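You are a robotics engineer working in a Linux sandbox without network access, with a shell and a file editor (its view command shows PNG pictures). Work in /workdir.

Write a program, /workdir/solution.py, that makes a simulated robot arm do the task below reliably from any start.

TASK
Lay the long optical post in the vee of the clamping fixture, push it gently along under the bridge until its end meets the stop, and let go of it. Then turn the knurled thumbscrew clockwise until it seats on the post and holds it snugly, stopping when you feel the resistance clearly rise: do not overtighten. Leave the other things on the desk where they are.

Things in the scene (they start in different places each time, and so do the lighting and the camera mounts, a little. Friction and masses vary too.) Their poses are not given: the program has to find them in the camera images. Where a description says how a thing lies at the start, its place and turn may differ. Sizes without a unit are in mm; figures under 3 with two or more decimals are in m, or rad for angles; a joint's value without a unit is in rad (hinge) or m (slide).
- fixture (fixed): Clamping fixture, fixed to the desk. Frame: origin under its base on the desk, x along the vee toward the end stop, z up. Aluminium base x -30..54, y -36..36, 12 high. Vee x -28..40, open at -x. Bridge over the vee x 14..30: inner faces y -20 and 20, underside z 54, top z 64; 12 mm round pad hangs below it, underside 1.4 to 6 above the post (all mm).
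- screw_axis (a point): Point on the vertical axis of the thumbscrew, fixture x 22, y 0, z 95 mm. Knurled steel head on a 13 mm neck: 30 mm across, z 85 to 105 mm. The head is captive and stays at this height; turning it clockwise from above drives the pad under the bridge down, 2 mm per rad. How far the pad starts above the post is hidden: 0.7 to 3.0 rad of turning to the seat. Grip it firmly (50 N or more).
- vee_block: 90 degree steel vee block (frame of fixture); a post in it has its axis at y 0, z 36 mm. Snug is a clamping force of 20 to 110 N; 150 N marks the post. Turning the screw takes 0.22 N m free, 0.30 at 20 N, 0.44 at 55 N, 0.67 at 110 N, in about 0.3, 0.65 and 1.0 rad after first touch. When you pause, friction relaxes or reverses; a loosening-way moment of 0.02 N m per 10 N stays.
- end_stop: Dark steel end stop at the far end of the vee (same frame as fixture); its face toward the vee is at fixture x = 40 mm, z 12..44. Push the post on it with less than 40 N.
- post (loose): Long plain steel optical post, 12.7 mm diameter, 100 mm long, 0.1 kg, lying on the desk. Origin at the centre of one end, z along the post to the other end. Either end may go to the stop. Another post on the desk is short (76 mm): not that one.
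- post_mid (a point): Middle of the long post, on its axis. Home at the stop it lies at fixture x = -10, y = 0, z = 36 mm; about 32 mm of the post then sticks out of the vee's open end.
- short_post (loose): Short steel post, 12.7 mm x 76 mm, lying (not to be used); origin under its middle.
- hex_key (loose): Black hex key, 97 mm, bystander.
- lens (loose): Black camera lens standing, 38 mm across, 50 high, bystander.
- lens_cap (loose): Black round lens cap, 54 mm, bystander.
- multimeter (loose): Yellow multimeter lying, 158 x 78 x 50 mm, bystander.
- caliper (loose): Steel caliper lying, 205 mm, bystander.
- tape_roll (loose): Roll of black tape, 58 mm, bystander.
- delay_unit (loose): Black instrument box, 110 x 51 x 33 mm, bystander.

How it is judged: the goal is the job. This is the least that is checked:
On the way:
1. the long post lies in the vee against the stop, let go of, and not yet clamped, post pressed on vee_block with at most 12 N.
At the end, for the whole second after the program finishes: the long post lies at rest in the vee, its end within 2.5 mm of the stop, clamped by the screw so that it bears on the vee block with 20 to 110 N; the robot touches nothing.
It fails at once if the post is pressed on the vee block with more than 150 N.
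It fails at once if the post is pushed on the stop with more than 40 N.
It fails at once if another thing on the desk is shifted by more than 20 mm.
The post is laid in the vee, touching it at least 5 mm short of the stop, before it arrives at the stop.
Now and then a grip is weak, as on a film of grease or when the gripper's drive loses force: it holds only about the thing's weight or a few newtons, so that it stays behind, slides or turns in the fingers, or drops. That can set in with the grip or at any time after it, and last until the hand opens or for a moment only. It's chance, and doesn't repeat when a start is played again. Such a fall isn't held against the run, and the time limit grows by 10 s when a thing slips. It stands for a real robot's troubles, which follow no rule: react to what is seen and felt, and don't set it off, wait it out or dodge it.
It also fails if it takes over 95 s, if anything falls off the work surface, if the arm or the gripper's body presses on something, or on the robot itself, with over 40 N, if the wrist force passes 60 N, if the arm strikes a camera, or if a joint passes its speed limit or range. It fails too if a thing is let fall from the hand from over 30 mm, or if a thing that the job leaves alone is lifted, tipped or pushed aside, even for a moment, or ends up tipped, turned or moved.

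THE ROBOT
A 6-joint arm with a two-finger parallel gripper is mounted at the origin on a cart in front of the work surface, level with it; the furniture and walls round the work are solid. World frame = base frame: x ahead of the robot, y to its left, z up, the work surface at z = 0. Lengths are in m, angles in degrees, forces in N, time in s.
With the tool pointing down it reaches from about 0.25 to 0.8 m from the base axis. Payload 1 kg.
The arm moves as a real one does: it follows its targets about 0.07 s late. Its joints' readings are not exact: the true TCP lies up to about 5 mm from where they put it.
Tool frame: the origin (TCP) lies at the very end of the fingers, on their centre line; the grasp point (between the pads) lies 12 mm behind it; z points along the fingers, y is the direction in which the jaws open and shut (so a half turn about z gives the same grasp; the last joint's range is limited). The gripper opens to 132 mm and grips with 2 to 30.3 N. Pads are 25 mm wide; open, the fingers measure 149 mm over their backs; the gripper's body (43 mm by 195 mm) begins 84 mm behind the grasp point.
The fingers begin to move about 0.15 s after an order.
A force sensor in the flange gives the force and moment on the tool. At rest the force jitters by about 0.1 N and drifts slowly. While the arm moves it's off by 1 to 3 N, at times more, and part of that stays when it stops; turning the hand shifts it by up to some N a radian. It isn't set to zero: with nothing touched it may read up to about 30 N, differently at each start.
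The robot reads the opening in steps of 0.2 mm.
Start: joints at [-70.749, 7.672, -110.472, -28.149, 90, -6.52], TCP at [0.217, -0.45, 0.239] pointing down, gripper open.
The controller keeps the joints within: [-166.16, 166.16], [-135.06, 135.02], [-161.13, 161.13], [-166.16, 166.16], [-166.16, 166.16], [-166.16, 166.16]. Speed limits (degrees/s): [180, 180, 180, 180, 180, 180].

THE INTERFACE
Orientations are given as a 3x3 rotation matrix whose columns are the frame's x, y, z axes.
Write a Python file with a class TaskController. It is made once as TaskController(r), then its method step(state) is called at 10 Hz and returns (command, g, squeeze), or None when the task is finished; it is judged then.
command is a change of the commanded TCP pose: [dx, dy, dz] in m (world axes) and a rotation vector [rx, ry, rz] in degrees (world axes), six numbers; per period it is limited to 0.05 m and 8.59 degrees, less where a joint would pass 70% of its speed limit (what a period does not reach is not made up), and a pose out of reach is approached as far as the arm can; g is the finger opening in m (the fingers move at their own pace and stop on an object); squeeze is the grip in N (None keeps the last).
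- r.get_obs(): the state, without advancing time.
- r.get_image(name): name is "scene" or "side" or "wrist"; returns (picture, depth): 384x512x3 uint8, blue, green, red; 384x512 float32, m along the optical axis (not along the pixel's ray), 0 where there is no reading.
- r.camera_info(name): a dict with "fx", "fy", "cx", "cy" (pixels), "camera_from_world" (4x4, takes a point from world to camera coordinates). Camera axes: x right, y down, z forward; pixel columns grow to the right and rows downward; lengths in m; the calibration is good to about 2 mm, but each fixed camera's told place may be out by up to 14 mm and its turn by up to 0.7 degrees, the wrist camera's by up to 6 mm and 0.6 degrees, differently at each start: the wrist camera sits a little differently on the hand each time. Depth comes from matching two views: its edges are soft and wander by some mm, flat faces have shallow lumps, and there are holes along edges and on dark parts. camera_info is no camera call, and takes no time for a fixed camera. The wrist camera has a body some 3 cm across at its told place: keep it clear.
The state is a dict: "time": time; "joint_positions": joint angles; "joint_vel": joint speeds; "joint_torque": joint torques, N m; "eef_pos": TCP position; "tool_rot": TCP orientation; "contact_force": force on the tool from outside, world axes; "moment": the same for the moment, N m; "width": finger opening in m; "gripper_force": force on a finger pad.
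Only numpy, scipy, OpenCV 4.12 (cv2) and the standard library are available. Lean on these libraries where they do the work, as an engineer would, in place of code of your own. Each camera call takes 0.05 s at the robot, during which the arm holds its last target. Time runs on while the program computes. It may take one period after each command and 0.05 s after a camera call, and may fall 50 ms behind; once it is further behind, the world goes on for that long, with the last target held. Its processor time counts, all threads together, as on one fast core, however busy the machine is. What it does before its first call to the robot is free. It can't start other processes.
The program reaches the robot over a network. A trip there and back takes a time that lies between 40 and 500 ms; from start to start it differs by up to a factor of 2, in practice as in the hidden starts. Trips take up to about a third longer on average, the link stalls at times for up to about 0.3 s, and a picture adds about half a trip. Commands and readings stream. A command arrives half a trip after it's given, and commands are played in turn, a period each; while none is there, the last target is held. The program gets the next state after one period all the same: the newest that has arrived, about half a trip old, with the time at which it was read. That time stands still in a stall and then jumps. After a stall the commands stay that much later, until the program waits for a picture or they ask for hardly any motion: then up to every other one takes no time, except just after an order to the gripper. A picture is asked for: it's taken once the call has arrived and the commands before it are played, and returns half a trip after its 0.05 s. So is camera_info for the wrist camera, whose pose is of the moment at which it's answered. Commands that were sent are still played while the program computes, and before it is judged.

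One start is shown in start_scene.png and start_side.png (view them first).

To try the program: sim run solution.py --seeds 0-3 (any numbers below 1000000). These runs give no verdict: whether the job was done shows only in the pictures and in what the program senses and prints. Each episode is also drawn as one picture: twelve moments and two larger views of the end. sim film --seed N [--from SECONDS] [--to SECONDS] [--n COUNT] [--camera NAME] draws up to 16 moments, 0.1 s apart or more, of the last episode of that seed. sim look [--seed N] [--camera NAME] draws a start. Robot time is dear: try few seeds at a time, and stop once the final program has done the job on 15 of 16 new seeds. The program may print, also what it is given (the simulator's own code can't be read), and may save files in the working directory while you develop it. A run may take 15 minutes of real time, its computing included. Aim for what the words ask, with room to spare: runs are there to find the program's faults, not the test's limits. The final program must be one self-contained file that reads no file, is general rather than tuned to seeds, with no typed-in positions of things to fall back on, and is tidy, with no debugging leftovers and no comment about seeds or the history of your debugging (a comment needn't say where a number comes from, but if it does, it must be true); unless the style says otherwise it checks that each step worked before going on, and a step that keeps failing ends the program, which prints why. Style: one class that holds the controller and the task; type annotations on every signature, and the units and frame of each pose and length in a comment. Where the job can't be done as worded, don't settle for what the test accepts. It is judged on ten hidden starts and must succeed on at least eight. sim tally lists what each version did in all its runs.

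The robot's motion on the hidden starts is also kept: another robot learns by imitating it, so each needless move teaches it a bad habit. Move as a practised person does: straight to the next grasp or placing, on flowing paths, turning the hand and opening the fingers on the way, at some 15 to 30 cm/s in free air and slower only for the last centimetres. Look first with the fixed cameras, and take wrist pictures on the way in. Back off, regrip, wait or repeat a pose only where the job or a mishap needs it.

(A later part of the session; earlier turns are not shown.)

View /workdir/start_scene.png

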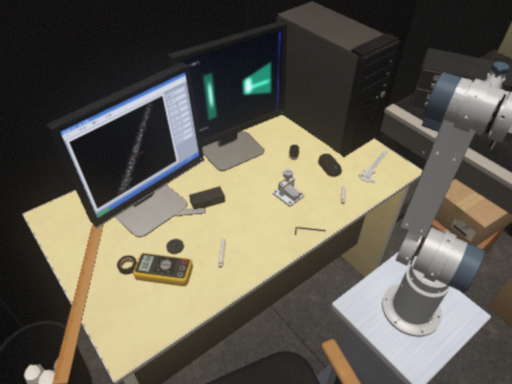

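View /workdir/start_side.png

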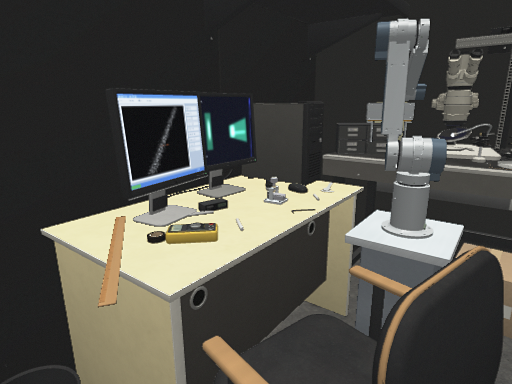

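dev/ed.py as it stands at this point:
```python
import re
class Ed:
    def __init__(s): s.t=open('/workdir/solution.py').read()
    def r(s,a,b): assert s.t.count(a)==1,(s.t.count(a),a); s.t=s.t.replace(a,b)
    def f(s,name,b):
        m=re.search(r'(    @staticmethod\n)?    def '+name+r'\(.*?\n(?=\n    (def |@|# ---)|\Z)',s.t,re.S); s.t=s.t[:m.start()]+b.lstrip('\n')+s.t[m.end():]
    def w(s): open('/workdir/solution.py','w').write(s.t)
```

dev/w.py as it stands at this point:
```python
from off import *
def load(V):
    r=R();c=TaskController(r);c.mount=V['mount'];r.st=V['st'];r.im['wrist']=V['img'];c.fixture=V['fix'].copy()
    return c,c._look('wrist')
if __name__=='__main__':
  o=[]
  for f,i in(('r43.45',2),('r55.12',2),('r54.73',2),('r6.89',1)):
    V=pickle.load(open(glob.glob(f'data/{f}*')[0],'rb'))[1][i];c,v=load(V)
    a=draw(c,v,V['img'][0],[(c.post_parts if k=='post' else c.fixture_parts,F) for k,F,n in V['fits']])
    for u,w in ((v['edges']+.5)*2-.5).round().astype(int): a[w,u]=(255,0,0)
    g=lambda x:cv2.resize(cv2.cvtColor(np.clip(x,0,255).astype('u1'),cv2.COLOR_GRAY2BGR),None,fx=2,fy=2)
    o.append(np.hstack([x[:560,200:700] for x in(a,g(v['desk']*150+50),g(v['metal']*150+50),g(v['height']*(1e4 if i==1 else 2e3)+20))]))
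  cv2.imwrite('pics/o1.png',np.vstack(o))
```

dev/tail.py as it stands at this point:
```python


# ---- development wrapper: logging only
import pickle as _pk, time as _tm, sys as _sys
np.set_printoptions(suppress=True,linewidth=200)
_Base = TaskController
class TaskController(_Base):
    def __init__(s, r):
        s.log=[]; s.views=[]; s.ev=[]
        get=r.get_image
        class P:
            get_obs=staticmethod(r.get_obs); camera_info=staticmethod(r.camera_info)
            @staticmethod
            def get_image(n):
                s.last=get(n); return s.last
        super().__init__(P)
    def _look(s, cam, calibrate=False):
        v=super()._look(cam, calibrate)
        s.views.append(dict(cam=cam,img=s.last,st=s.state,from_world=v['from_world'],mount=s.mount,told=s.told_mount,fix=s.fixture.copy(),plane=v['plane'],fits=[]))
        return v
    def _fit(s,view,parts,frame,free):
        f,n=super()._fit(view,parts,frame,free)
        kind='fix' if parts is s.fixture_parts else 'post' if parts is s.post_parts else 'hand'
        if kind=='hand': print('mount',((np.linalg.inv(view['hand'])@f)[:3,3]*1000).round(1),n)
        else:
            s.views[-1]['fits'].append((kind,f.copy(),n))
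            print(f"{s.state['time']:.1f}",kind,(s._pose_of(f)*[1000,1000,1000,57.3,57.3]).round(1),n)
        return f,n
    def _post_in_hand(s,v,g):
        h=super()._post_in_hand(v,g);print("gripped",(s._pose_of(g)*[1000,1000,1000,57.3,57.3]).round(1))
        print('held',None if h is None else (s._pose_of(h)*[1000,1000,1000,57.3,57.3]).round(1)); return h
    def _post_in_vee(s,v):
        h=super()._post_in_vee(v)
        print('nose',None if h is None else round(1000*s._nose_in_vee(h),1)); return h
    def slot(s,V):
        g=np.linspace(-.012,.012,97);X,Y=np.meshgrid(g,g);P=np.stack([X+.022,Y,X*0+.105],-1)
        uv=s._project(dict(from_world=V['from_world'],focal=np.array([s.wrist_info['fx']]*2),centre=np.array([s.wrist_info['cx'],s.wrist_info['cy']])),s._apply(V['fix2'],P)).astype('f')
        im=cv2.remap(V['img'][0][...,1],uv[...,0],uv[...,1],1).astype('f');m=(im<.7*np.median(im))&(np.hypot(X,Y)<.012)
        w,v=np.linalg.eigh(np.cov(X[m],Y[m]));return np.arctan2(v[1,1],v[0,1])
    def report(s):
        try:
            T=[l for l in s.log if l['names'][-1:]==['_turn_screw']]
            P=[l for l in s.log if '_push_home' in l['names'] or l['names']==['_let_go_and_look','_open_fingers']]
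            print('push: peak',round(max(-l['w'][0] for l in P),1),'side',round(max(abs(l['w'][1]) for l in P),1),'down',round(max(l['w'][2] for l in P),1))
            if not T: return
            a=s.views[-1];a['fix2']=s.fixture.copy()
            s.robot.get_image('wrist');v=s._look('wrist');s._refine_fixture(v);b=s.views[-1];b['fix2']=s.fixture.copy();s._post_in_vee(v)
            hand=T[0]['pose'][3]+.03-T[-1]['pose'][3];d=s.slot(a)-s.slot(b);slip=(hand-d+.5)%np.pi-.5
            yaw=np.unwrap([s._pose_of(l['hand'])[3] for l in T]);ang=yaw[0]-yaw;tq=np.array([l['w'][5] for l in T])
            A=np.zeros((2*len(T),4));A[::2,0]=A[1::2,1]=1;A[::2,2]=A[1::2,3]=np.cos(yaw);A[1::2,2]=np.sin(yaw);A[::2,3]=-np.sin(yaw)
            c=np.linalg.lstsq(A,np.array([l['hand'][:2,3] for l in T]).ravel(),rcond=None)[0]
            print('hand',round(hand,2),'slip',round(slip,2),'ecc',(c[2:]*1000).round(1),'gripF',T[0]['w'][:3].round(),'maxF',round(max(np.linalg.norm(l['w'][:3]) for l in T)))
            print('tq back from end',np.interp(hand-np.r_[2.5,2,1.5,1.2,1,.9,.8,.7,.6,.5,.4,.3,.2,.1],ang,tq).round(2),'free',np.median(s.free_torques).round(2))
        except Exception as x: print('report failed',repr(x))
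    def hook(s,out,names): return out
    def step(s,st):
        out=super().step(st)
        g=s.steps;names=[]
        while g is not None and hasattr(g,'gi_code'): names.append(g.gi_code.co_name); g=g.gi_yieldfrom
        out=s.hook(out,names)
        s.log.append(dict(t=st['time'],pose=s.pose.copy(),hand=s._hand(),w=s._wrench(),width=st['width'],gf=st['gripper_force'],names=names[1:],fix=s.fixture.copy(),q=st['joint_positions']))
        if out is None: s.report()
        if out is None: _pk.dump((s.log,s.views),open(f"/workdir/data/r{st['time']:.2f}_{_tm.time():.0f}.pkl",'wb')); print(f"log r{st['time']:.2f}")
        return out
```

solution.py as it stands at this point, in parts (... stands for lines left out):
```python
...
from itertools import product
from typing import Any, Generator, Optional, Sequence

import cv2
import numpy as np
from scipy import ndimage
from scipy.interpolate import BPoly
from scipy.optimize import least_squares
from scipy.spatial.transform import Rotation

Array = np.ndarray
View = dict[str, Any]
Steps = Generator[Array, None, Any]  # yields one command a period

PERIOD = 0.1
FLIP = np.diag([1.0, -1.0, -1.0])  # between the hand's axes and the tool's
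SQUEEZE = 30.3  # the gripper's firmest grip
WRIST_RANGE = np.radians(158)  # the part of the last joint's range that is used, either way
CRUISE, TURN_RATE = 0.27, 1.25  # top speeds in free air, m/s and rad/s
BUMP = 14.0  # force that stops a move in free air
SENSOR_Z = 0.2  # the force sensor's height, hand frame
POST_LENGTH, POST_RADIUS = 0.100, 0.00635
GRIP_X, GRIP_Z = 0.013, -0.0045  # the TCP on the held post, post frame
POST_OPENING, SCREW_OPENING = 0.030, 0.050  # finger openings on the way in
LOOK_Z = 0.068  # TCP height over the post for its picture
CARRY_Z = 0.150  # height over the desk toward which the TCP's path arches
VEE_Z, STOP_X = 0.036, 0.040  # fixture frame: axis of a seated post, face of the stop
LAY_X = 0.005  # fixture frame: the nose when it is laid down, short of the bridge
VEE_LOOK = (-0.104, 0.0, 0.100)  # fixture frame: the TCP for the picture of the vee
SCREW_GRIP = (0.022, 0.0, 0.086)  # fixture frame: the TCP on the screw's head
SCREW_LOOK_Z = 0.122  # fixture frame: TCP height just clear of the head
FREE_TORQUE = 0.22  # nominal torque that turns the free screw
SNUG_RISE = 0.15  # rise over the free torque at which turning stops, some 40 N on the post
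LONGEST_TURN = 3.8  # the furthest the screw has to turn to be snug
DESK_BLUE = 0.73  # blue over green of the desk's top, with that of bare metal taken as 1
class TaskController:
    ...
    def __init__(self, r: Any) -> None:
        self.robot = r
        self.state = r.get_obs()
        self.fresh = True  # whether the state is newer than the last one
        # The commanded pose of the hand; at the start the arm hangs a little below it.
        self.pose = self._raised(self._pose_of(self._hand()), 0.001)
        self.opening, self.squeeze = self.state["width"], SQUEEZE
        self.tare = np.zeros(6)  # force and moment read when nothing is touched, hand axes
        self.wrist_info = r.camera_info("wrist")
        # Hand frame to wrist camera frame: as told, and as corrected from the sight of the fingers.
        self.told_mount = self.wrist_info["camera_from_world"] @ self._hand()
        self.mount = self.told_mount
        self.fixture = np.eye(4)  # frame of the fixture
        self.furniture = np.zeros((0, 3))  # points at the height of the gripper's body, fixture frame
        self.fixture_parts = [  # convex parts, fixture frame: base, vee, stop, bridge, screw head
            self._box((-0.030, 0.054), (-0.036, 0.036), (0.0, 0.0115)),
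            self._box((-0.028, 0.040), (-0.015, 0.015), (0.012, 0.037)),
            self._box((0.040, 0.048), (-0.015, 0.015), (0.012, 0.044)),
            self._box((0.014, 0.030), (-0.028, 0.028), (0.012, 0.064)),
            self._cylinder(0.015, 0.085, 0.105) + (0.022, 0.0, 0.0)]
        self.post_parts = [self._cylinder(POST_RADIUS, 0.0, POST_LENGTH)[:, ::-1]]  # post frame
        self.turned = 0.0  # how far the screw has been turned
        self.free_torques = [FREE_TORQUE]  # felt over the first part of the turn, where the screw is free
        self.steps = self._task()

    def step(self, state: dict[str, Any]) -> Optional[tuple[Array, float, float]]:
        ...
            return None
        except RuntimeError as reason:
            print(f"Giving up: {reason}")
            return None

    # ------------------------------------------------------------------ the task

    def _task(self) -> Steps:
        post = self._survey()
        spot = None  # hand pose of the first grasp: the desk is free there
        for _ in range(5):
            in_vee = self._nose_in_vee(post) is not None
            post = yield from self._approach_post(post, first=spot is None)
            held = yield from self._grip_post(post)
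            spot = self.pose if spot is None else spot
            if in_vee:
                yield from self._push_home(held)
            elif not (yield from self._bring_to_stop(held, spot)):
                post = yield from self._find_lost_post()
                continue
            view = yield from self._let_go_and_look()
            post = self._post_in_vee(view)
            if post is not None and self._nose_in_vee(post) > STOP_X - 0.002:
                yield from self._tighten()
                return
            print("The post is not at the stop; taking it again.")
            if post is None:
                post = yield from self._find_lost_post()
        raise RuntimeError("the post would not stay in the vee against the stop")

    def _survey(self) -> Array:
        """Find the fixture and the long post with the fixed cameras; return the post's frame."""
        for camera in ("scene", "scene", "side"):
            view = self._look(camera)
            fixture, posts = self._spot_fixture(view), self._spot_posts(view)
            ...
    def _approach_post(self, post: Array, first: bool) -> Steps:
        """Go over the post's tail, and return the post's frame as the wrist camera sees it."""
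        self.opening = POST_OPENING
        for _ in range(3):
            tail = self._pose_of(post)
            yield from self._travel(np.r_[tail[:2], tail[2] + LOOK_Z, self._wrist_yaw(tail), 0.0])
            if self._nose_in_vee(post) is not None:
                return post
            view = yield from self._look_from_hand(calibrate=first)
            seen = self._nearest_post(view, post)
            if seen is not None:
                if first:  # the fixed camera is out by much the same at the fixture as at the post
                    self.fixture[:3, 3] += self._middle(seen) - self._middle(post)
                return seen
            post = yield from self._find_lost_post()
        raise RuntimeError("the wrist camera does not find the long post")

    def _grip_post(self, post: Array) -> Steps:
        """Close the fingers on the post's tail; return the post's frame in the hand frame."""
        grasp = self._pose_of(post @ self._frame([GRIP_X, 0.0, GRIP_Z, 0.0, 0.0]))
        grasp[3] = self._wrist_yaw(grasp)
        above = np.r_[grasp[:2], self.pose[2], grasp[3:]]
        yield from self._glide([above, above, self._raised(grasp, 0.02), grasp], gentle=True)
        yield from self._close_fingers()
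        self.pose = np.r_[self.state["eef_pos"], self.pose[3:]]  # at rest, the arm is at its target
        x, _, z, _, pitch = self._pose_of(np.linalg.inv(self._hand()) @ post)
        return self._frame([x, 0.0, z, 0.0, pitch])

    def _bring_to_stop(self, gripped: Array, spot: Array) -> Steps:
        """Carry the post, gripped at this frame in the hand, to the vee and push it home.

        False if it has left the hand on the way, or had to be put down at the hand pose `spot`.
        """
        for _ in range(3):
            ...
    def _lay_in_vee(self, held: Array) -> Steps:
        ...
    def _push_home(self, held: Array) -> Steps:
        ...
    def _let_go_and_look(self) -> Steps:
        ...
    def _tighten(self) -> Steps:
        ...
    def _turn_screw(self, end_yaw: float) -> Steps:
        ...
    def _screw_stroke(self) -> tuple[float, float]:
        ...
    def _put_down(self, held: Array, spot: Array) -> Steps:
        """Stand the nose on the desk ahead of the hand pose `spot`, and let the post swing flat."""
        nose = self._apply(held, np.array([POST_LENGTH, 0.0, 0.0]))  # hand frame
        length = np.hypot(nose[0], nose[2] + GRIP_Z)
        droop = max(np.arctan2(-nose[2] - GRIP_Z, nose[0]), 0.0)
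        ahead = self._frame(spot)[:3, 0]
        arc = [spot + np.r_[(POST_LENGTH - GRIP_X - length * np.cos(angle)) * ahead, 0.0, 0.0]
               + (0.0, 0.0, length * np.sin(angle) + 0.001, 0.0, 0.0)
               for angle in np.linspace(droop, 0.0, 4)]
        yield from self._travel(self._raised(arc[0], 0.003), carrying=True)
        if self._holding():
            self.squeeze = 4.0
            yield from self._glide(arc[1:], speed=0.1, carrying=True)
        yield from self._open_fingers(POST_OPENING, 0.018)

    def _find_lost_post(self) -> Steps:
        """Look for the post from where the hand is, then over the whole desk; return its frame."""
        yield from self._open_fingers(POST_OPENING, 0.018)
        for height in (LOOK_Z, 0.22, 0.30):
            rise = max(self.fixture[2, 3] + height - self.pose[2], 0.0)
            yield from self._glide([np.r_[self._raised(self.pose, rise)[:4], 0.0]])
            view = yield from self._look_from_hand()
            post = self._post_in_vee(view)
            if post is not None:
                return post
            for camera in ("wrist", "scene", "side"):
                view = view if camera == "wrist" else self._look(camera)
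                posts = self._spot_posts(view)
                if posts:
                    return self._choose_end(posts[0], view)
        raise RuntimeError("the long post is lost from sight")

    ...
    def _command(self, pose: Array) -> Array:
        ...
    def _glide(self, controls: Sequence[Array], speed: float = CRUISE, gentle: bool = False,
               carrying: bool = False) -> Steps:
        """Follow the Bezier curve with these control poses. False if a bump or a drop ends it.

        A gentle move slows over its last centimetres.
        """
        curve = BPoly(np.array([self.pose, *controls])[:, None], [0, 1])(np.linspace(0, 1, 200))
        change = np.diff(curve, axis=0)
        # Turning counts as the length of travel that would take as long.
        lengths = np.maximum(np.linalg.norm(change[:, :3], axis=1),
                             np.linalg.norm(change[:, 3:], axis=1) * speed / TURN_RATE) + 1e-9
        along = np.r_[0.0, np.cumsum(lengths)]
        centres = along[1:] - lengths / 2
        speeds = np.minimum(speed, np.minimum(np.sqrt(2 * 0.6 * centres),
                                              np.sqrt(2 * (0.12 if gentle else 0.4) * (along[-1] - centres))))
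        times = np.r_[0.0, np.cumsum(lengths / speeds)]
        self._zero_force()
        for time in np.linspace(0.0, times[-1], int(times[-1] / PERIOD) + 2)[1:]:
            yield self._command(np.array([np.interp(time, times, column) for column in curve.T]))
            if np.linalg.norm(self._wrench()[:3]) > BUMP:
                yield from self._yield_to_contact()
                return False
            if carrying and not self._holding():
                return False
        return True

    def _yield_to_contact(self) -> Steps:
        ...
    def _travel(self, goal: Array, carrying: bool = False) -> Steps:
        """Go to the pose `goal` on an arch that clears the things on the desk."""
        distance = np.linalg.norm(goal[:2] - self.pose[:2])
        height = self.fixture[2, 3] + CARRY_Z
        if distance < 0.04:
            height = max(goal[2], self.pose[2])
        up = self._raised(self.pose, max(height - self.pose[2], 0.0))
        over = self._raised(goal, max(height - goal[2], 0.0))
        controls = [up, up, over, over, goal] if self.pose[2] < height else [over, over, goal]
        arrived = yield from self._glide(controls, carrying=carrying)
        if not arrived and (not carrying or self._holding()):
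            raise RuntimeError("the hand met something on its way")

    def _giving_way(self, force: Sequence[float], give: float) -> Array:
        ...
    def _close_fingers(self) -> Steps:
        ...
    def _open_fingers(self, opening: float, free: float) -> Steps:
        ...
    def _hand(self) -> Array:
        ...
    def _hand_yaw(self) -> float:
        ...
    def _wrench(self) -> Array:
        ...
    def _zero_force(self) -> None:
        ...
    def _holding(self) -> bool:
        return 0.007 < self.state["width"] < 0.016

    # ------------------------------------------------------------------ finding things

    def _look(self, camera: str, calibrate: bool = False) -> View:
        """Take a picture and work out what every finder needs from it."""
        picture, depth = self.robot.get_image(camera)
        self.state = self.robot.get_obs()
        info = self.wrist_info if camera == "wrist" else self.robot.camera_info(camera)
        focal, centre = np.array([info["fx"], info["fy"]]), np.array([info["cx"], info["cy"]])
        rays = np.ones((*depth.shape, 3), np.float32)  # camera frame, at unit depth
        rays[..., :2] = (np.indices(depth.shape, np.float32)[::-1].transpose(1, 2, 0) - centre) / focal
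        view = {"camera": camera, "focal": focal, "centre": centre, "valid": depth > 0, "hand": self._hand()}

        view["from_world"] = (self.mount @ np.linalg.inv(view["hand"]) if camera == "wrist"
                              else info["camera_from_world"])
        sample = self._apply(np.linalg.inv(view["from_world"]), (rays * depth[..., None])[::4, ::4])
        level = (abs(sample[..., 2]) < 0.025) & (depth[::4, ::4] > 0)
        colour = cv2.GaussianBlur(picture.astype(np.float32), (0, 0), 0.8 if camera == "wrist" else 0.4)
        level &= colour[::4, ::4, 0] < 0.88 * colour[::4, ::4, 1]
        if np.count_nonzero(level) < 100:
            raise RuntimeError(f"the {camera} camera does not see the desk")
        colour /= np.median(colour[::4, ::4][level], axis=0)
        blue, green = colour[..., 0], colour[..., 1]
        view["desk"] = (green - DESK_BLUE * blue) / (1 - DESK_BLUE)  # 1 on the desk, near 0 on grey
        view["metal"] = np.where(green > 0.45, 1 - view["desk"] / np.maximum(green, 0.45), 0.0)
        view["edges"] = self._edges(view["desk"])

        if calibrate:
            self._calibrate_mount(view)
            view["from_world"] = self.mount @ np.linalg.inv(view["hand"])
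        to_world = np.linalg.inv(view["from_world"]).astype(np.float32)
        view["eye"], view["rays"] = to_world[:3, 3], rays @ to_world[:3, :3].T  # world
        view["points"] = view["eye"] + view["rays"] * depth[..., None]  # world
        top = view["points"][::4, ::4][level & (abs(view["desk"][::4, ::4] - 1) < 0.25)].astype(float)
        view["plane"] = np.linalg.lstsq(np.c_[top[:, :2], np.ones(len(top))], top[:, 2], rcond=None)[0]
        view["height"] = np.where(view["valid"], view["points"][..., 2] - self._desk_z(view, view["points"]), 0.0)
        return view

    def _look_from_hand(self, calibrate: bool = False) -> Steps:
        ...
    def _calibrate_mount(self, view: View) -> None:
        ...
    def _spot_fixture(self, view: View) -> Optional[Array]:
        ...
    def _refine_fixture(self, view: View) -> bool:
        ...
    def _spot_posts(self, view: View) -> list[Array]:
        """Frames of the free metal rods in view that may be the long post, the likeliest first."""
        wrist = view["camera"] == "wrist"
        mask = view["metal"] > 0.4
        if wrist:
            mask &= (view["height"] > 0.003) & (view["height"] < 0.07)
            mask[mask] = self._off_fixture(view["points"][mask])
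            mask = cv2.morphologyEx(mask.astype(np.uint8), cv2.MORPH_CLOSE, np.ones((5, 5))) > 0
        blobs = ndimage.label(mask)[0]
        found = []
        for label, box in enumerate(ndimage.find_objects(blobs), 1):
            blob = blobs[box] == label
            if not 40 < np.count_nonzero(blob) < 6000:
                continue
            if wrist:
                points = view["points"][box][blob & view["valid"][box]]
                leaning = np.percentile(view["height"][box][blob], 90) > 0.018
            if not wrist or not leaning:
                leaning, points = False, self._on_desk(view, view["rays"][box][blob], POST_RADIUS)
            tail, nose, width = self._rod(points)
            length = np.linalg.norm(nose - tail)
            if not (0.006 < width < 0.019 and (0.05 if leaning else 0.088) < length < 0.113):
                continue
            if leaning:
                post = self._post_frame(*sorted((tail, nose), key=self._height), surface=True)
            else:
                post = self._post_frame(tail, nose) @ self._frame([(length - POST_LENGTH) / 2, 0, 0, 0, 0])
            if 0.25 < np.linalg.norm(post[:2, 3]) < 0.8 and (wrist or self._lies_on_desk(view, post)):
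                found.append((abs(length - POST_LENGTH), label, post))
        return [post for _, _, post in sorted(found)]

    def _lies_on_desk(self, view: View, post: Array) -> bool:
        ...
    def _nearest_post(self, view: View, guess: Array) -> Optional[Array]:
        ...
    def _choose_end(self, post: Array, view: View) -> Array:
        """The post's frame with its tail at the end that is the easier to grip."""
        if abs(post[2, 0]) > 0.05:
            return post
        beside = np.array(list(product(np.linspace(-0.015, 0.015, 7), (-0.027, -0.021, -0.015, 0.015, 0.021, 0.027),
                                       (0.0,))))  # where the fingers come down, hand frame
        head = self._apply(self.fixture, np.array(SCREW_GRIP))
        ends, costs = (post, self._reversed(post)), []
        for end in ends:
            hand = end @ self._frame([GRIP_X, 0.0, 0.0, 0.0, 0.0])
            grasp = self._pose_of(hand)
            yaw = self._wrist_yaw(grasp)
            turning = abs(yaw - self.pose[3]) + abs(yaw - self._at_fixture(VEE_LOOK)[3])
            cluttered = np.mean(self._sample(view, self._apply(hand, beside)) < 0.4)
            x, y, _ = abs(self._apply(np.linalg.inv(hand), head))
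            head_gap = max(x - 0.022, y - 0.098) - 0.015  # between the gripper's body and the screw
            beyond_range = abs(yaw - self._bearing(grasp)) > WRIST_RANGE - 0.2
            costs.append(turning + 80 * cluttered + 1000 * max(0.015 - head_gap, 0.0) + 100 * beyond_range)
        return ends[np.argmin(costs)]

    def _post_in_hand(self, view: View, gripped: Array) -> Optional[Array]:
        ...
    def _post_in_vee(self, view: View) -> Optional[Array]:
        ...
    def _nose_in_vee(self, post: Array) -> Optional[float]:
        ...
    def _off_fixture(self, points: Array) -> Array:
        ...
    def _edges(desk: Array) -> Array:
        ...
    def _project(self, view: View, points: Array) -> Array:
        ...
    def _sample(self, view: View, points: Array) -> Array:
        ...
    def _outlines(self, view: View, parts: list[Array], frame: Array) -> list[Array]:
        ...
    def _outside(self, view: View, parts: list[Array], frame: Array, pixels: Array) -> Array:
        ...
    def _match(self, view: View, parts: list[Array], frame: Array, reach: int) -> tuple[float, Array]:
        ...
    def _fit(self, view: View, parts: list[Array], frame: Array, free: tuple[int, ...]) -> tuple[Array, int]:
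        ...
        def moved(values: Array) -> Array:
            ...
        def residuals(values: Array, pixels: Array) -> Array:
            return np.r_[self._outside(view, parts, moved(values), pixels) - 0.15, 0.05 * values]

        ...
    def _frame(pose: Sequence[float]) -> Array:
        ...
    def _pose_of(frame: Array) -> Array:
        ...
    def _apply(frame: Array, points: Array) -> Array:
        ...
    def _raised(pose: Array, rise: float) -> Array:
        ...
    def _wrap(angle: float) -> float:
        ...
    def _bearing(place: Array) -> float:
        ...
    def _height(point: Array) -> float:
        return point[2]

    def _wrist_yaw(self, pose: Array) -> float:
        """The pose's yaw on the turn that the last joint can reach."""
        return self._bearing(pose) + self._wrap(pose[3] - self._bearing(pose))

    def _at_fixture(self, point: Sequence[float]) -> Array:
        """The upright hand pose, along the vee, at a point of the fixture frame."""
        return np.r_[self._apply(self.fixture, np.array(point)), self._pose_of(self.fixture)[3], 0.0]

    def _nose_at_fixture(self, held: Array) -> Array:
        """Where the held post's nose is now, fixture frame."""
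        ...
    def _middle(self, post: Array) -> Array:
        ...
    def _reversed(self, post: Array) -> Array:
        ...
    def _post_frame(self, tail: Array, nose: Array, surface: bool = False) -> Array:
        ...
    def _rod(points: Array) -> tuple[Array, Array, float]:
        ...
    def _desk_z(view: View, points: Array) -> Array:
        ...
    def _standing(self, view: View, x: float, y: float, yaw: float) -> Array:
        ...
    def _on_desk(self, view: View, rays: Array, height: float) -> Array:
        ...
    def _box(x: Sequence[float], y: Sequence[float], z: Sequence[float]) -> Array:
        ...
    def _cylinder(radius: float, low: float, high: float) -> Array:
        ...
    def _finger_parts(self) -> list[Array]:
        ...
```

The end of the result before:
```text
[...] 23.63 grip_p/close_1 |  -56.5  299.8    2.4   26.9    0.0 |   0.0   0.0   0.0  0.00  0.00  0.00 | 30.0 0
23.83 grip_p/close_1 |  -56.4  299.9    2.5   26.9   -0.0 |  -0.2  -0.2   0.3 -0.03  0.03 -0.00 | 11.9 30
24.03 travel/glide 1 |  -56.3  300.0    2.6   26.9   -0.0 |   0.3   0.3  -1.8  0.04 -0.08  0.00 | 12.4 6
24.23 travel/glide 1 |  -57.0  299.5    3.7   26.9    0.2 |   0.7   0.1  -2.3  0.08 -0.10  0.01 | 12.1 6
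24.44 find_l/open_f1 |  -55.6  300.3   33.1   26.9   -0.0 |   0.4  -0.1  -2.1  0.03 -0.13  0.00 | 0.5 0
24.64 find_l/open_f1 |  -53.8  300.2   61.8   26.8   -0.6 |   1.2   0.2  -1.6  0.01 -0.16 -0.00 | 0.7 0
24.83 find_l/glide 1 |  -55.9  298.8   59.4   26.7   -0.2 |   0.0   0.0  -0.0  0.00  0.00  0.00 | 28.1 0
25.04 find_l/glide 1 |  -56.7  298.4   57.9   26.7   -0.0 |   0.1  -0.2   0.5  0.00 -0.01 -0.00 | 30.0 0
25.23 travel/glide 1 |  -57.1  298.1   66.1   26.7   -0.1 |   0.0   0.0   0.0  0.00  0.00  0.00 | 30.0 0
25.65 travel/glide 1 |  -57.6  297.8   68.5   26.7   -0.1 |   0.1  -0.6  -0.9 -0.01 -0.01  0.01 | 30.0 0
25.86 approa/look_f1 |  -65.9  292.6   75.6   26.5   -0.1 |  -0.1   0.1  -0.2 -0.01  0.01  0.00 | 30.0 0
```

```bash
cd /workdir; cat > dev/p3.py <<'E'
from ed import Ed
e=Ed()
e.f('_task','''
    def _task(self) -> Steps:
        post = self._survey()
        start = None  # frame of the post where it lay at first: the desk is free there
        for _ in range(6):
            if post is None:
                post = yield from self._find_lost_post()
            post = yield from self._approach_post(post, first=start is None)
            start = post if start is None else start
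            yield from self._grip_post(post)
            if self._nose_in_vee(post) is not None:
                yield from self._push_home(np.linalg.inv(self._hand()) @ post)
            elif not (yield from self._bring_to_stop()):
                post = yield from self._put_down(start)
                continue
            view = yield from self._let_go_and_look()
            post = self._post_in_vee(view)
            if post is not None and self._nose_in_vee(post) > STOP_X - 0.002:
                yield from self._tighten()
                return
            print("The post is not at the stop; taking it again.")
        raise RuntimeError("the post would not stay in the vee against the stop")
''')
e.f('_grip_post','''
    def _grip_post(self, post: Array) -> Steps:
        """Come down on the post, whose frame is given, and close the fingers on its tail."""
        grasp = self._grasp(post)
        above = np.r_[grasp[:2], self.pose[2], grasp[3:]]
        if not (yield from self._glide([above, above, self._raised(grasp, 0.02), grasp], gentle=True)):
            raise RuntimeError("the fingers met something beside the post")
        yield from self._close_fingers()
        self.pose = np.r_[self.state["eef_pos"], self.pose[3:]]  # at rest, the arm is at its target
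''')
e.f('_bring_to_stop','''
    def _bring_to_stop(self) -> Steps:
        """Carry the post to the vee and push it home. False if it has slipped or dropped on the way."""
        for _ in range(4):
            arrived = self._firm() and (yield from self._travel(self._at_fixture(VEE_LOOK), carrying=True))
            if not self._holding():
                return False
            view = yield from self._look_from_hand()
            if arrived and not self._refine_fixture(view):
                raise RuntimeError("the fixture is not where the fixed camera showed it")
            self.held = self._post_in_hand(view)
            if self.held is None or not self._firm():
                return False
            x, _, z, _, pitch = self._pose_of(self.held)
            if abs(pitch) > np.radians(4) or not -0.004 < x + GRIP_X < 0.008 or z < 0.0015:
                return False
            if not arrived:
                continue
            if (yield from self._lay_in_vee(self.held)) and (yield from self._push_home(self.held)):
                return True
            if self._holding():
                print("The post does not run as it should; drawing it back.")
                back = max(self._nose_at_fixture(self.held)[0] - LAY_X + 0.012, 0.0) * self.fixture[:3, 0]
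                here = np.r_[self.state["eef_pos"], self.pose[3:]]
                for pose in np.linspace(here, self._raised(here, 0.001) - np.r_[back, 0.0, 0.0], 8):
                    yield self._command(pose)
        raise RuntimeError("the post does not go into the vee")
''')
e.f('_put_down','''
    def _put_down(self, place: Array) -> Steps:
        """Lay a post that has slipped at the frame `place`, and open the hand.

        Returns that frame, or None if the post was no longer in the fingers.
        """
        if self._holding() and self.held is not None:
            print("The post has slipped in the fingers; putting it down.")
            # Stand the nose on the desk, then loosen the grip and let the post swing flat about it.
            x, _, z = self._apply(self.held, np.array([POST_LENGTH, 0.0, 0.0])) + (0.0, 0.0, GRIP_Z)
            length, droop = np.hypot(x, z), max(np.arctan2(-z, x), 0.0)
            arc = [self._grasp(place @ self._frame([POST_LENGTH - GRIP_X - length * np.cos(angle), 0.0,
                                                    length * np.sin(angle) + 0.001, 0.0, 0.0]))
                   for angle in np.linspace(droop, 0.0, 4)]
            yield from self._travel(self._raised(arc[0], 0.003))
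            self.squeeze = 4.0
            yield from self._glide(arc[1:], speed=0.1)
        laid = self._holding() and self.held is not None
        if not laid:
            print("The post has left the fingers; looking for it.")
        yield from self._open_fingers(POST_OPENING, 0.018)
        return place if laid else None
''')
e.r('''        self.opening = POST_OPENING
        yield from self._await''' if 0 else '''        yield from self._open_fingers(POST_OPENING, 0.018)
        for height in''','''        for height in''')
e.r('''        self.turned = 0.0''','''        self.held = None  # the post's frame in the hand frame, as last seen
        self.turned = 0.0''')
e.r('''    def _at_fixture(''','''    def _grasp(self, post: Array) -> Array:
        """The hand's pose for gripping the post with this frame."""
        pose = self._pose_of(post @ self._frame([GRIP_X, 0.0, GRIP_Z, 0.0, 0.0]))
        return np.r_[pose[:3], self._wrist_yaw(pose), pose[4]]

    def _at_fixture(''')
e.r('''        return 0.007 < self.state["width"] < 0.016
''','''        return 0.007 < self.state["width"] < 0.016

    def _firm(self) -> bool:
        return self._holding() and self.state["gripper_force"] > SQUEEZE / 2
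''')
e.r('''            yield self._command(np.array([np.interp(time, times, column) for column in curve.T]))
''','''            stride = np.array([np.interp(time, times, column) for column in curve.T]) - self.pose
            yield self._command(self.pose + stride)
''')
e.r('''            if carrying and not self._holding():
                return False
        return True
''','''            if carrying and not self._firm():
                for share in (0.5, 0.2):  # brake
                    yield self._command(self.pose + share * stride * (not gentle))
                return False
            if not gentle:  # follow the sensor's offset, which wanders as the hand turns
                self.tare = self.tare + 0.2 * self._wrench()
        return True
''')
e.r("False if a bump or a drop ends it.","False if a bump or a failing grip ends it.")
e.r('''        arrived = yield from self._glide(controls, carrying=carrying)
        if not arrived and (not carrying or self._holding()):
            raise RuntimeError("the hand met something on its way")
''','''        return (yield from self._glide(controls, carrying=carrying))
''')
e.r('''on an arch that clears the things on the desk."""''','''on an arch that clears the things on the desk. False if cut short."""''')
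e.r('''            yield from self._travel(np.r_[tail[:2], tail[2] + LOOK_Z, self._wrist_yaw(tail), 0.0])
''','''            if not (yield from self._travel(np.r_[tail[:2], tail[2] + LOOK_Z, self._wrist_yaw(tail), 0.0])):
                raise RuntimeError("the hand met something on its way to the post")
''')
e.r('view["edges"] = self._edges(view["desk"])','view["edges"] = self._edges(colour, view["desk"])')
e.f('_edges','''
    @staticmethod
    def _edges(colour: Array, desk: Array) -> Array:
        """Sub-pixel points (column, row) of steepest colour change on the borders of the bare desk."""
        found = []
        for turned in (False, True):
            image, bare = (colour.transpose(1, 0, 2), desk.T) if turned else (colour, desk)
            left, right = bare[:, :-5], bare[:, 5:]
            rows, columns = np.nonzero((np.maximum(left, right) > 0.78) & (np.minimum(left, right) < 0.68)
                                       & (abs(left - right) > 0.25))
            strip = image[rows[:, None], columns[:, None] + np.arange(1, 5)]
            before, peak, after = np.linalg.norm(np.diff(strip, axis=1), axis=2).T
            top = (peak > before) & (peak >= after) & (peak > 0.05)
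            offset = 0.5 * (before - after)[top] / (before - 2 * peak + after)[top]
            points = np.c_[columns[top] + 2.5 + offset, rows[top]]
            found.append(points[:, ::-1] if turned else points)
        return np.vstack(found)
''')
e.r("moved(values), pixels) - 0.15,","moved(values), pixels),")
e.f('_post_in_hand','''
    def _post_in_hand(self, view: View) -> Optional[Array]:
        """The held post's frame in the hand frame, or None if it is not seen there."""
        to_hand = np.linalg.inv(view["hand"])
        points = view["points"][(view["metal"] > 0.3) & (view["height"] > 0.006)]
        x, y, z = self._apply(to_hand, points).T
        clear_of_fingers = (x > 0.016) | (z < -0.006)
        points = points[(abs(y) < 0.007) & (np.hypot(x, z) < 0.11) & (z < 0.03) & clear_of_fingers]
        points = points[self._off_fixture(points)]
        if len(points) < 100:
            return None
        near, nose = sorted(self._apply(to_hand, self._rod_axis(view, points)), key=np.linalg.norm)
        post = view["hand"] @ self._post_frame(nose - POST_LENGTH * (nose - near) / np.linalg.norm(nose - near), nose)
        return to_hand @ self._fit(view, self.post_parts, post, (1, 3))[0]
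''')
e.f('_post_frame','''
    def _post_frame(self, tail: Array, nose: Array) -> Array:
        """The post's frame from its tail and a point on its axis toward the nose."""
        x, y, z = nose - tail
        return self._frame([*tail, np.arctan2(y, x), np.arctan2(-z, np.hypot(x, y))])
''')
e.r('''    @staticmethod
    def _desk_z(''','''    def _rod_axis(self, view: View, points: Array) -> Array:
        """The two ends of a post's axis (world) from depth points on it, of which only the crest is true."""
        start, end, _ = self._rod(points)
        for _ in range(3):
            along = (end - start) / np.linalg.norm(end - start)
            side = np.cross(view["eye"] - start, along)
            side /= np.linalg.norm(side)
            up = np.cross(along, side)  # toward the camera
            x, y, z = ((points - start) @ np.c_[along, side, up]).T
            low, high = np.percentile(x, (10, 90))
            crest = (abs(y) < 0.003) & (x > low) & (x < high)
            if np.count_nonzero(crest) < 10:
                break
            slope, level = theilslopes(z[crest][::4], x[crest][::4], method="joint")[:2]
            on_crest = (abs(y) < 0.003) & (abs(z - level - slope * x) < 0.0025)
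            start, end = [start + s * along + (level + slope * s) * up for s in (x[on_crest].min(), x[on_crest].max())]
        return np.array([start, end]) - 0.93 * POST_RADIUS * up

    @staticmethod
    def _desk_z(''')
e.r("from scipy.spatial.transform import Rotation\n","from scipy.spatial.transform import Rotation\nfrom scipy.stats import theilslopes\n")
e.r("post = self._post_frame(*sorted((tail, nose), key=self._height), surface=True)","""ends = self._rod_axis(view, points)
                post = self._post_frame(*ends[np.argsort(ends[:, 2])])""")
e.f('_height','@@');e.r('@@\n','')
e.r('''            cluttered = np.mean(self._sample(view, self._apply(hand, beside)) < 0.4)
''','''            taken = self._sample(view, self._apply(hand, beside)) < 0.4
            if view["camera"] == "wrist":
                pixels = self._project(view, self._apply(hand, beside))
                taken &= self._outside(view, self._finger_parts(), view["hand"], pixels) > 3
''')
e.r("80 * cluttered","80 * np.mean(taken)")
e.w()
s=open('/workdir/dev/tail.py').read()
s=s.replace('def _post_in_hand(s,v,g):','def _post_in_hand(s,v):').replace('super()._post_in_hand(v,g);print("gripped",(s._pose_of(g)*[1000,1000,1000,57.3,57.3]).round(1))','super()._post_in_hand(v)')
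s=s.replace("w=s._wrench(),","w=s._wrench(),raw=s._wrench()+s.tare,")
open('/workdir/dev/tail.py','w').write(s)
E
python3 dev/p3.py; cat > dev/w3.py <<'E'
from w import *
np.set_printoptions(precision=1)
S=np.array([1000,1000,1000,57.3,57.3])
for f in sorted(glob.glob('data/r*')):
    log,Vs=pickle.load(open(f,'rb'));out=[]
    V=dict(Vs[1]);V['mount']=V['told'];c,v=load(V);v=c._look('wrist',True);M=c.mount
    P=c._spot_posts(v);p=c._nearest_post(v,P[0]) if P else None
    print(f[5:11],'mount',(np.linalg.inv(V['told'])@M)[:3,3]*1000,np.degrees(c._pose_of(np.linalg.inv(V['told'])@M)[3]).round(2),'post',None if p is None else c._pose_of(p)*S)
    for V in Vs:
        if V['cam']!='wrist' or not .008<V['st']['width']<.014: continue
        V=dict(V);V['mount']=M;c,v=load(V);t=time.process_time();ok=c._refine_fixture(v);h=c._post_in_hand(v);print('     ',ok,c._pose_of(c.fixture)*S,c._pose_of(h)*S,round(time.process_time()-t,2))
E
OMP_NUM_THREADS=1 python3 dev/w3.py
```

```text
r20.02 mount [-3.3  4.7 -1.1] 0.48 post [ 489.8  364.4   11.9 -165.4   -0. ]
      True [489.  125.8   4.5  17.9  -0. ] [-13.4  -0.5   3.5   0.    0.6] 0.14
r22.83 mount [-4.6 -0.2 -2. ] -0.24 post [ 445.3  198.1   10.  -138.     0.3]
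      True [653.3  60.4   4.4 -15.8  -0.1] [-14.7  -0.6   4.    0.2   0.5] 0.17
r23.14 mount [-4.5 -0.2 -1.8] -0.29 post [ 445.1  198.1    9.8 -137.9    0.3]
      True [653.3  60.6   4.3 -15.9  -0.1] [-14.8  -0.6   3.9   0.3   0.3] 0.19
r23.29 mount [-3.3  4.7 -1.1] 0.48 post [ 489.8  364.3   11.9 -165.4    0. ]
      True [489.  125.7   4.5  18.   -0. ] [-13.8  -0.5   4.9   0.    0.6] 0.18
r23.74 mount [-3.3  4.7 -1.1] 0.49 post [ 489.8  364.3   11.9 -165.4   -0. ]
      True [488.9 125.8   4.4  17.9  -0. ] [-13.4  -0.5   4.9  -0.    0.6] 0.13
r24.62 mount [-4.  -1.5  1.1] 0.4 post [573.6 395.   12.3 -98.2   0.7]
      True [566.  -73.1   3.4 -18.3  -0. ] [-14.2   0.    4.8  -0.3   0.1] 0.18
r31.52 mount [-0.4  0.3  1.2] 0.49 post [447.4 240.7  10.2 125.5  -0.7]
      True [449.2  49.7   3.4   3.   -0. ] [-14.1  -0.2   4.5  -0.3   0.3] 0.18
      True [449.5  48.1   3.3   4.5  -0. ] [-13.4  -0.3   4.5  -0.    0. ] 0.18
r39.49 mount [-4.  -1.5  1.1] 0.38 post [573.4 394.9  12.3 -98.1   0.7]
      True [566.2 -73.    3.5 -18.2  -0.1] [-13.8   0.    3.4  -0.2   0.4] 0.18
      True [566.2 -73.1   3.8 -18.1  -0.1] [-14.2   0.1   3.3  -0.2   0.2] 0.17
r42.43 mount [-0.9  2.3  0.2] 0.8 post [ 614.2  302.4   11.2 -163.8   -0.2]
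      True [529.8 -28.2   3.6 -10.8   0.2] [-12.4  -0.8   4.6   0.1   0.3] 0.19
      True [530.  -28.    3.7 -10.9   0.2] [-12.4  -0.6   4.4  -0.3   0.4] 0.21
      True [529.9 -28.    3.6 -11.    0.2] [-12.4  -0.6   4.4  -0.6   0.4] 0.2
      True [530.  -28.    3.6 -10.9   0.2] [-12.8  -0.6   4.4  -0.1   0.4] 0.2
r43.45 mount [ 0.3  0.4 -5.9] 0.88 post [551.9 178.4   9.8 164.3  -0.2]
      True [658.5  37.4   4.2 -16.4   0.1] [-14.1  -0.5   4.7  -0.1   0.5] 0.19
      True [658.7  37.3   4.2 -16.4   0.1] [-13.3  -0.3   4.5  -0.5   0.6] 0.18
      True [658.7  37.4   4.2 -16.5   0.1] [-13.7  -0.3   4.4  -0.5   0.5] 0.16
      True [658.7  37.5   4.1 -16.4   0.1] [-13.7  -0.4   4.4  -0.4   0.5] 0.12
      True [658.6  37.3   4.2 -16.4   0.1] [-14.1  -0.3   4.4  -0.5   0.3] 0.18
r54.73 mount [-2.1  2.8 -0.8] 0.05 post [520.4 279.9  10.9  97.4  -0.7]
      True [632.1  59.7   4.6  15.9  -0.2] [-14.2  -0.7   4.8   0.4   0.3] 0.12
      True [632.   60.5   4.6  15.9  -0.1] [-13.5  -0.6   6.2  -0.2  12.2] 0.16
      True [632.1  60.5   4.6  16.1  -0.1] [-13.5  -0.8   5.8   0.5   0.4] 0.16
      True [631.9  60.2   4.5  15.9  -0.1] [-15.1  -0.5   7.8  -0.3  10.3] 0.13
      True [632.1  59.8   4.5  15.8  -0.1] [-13.8  -0.6   5.   -0.1   0.5] 0.19
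r55.12 mount [-0.8 -1.4  3.5] 0.76 post [ 530.9  279.4   11.6 -103.7    0.6]
      True [453.1 128.8   3.2 -19.9   0.2] [-14.2  -0.2   5.3  -0.3   0.9] 0.19
      True [453.3 128.7   3.2 -20.    0.2] [-14.1  -0.    2.8  -0.5   0.8] 0.19
      True [453.6 128.7   3.3 -20.    0.2] [-14.    0.1   0.4  -0.7   0.4] 0.19
      True [453.  128.9   3.3 -20.3   0.2] [-13.2  -0.1   4.7  -0.5   0.6] 0.19
      True [453.3 128.7   3.2 -19.9   0.2] [-14.3  -0.2   5.6  -0.1   0.4] 0.18
r6.89_ mount [ 3.4 -0.8 -4.8] 0.02 post [ 540.2  350.2   12.4 -178.2    0. ]
```

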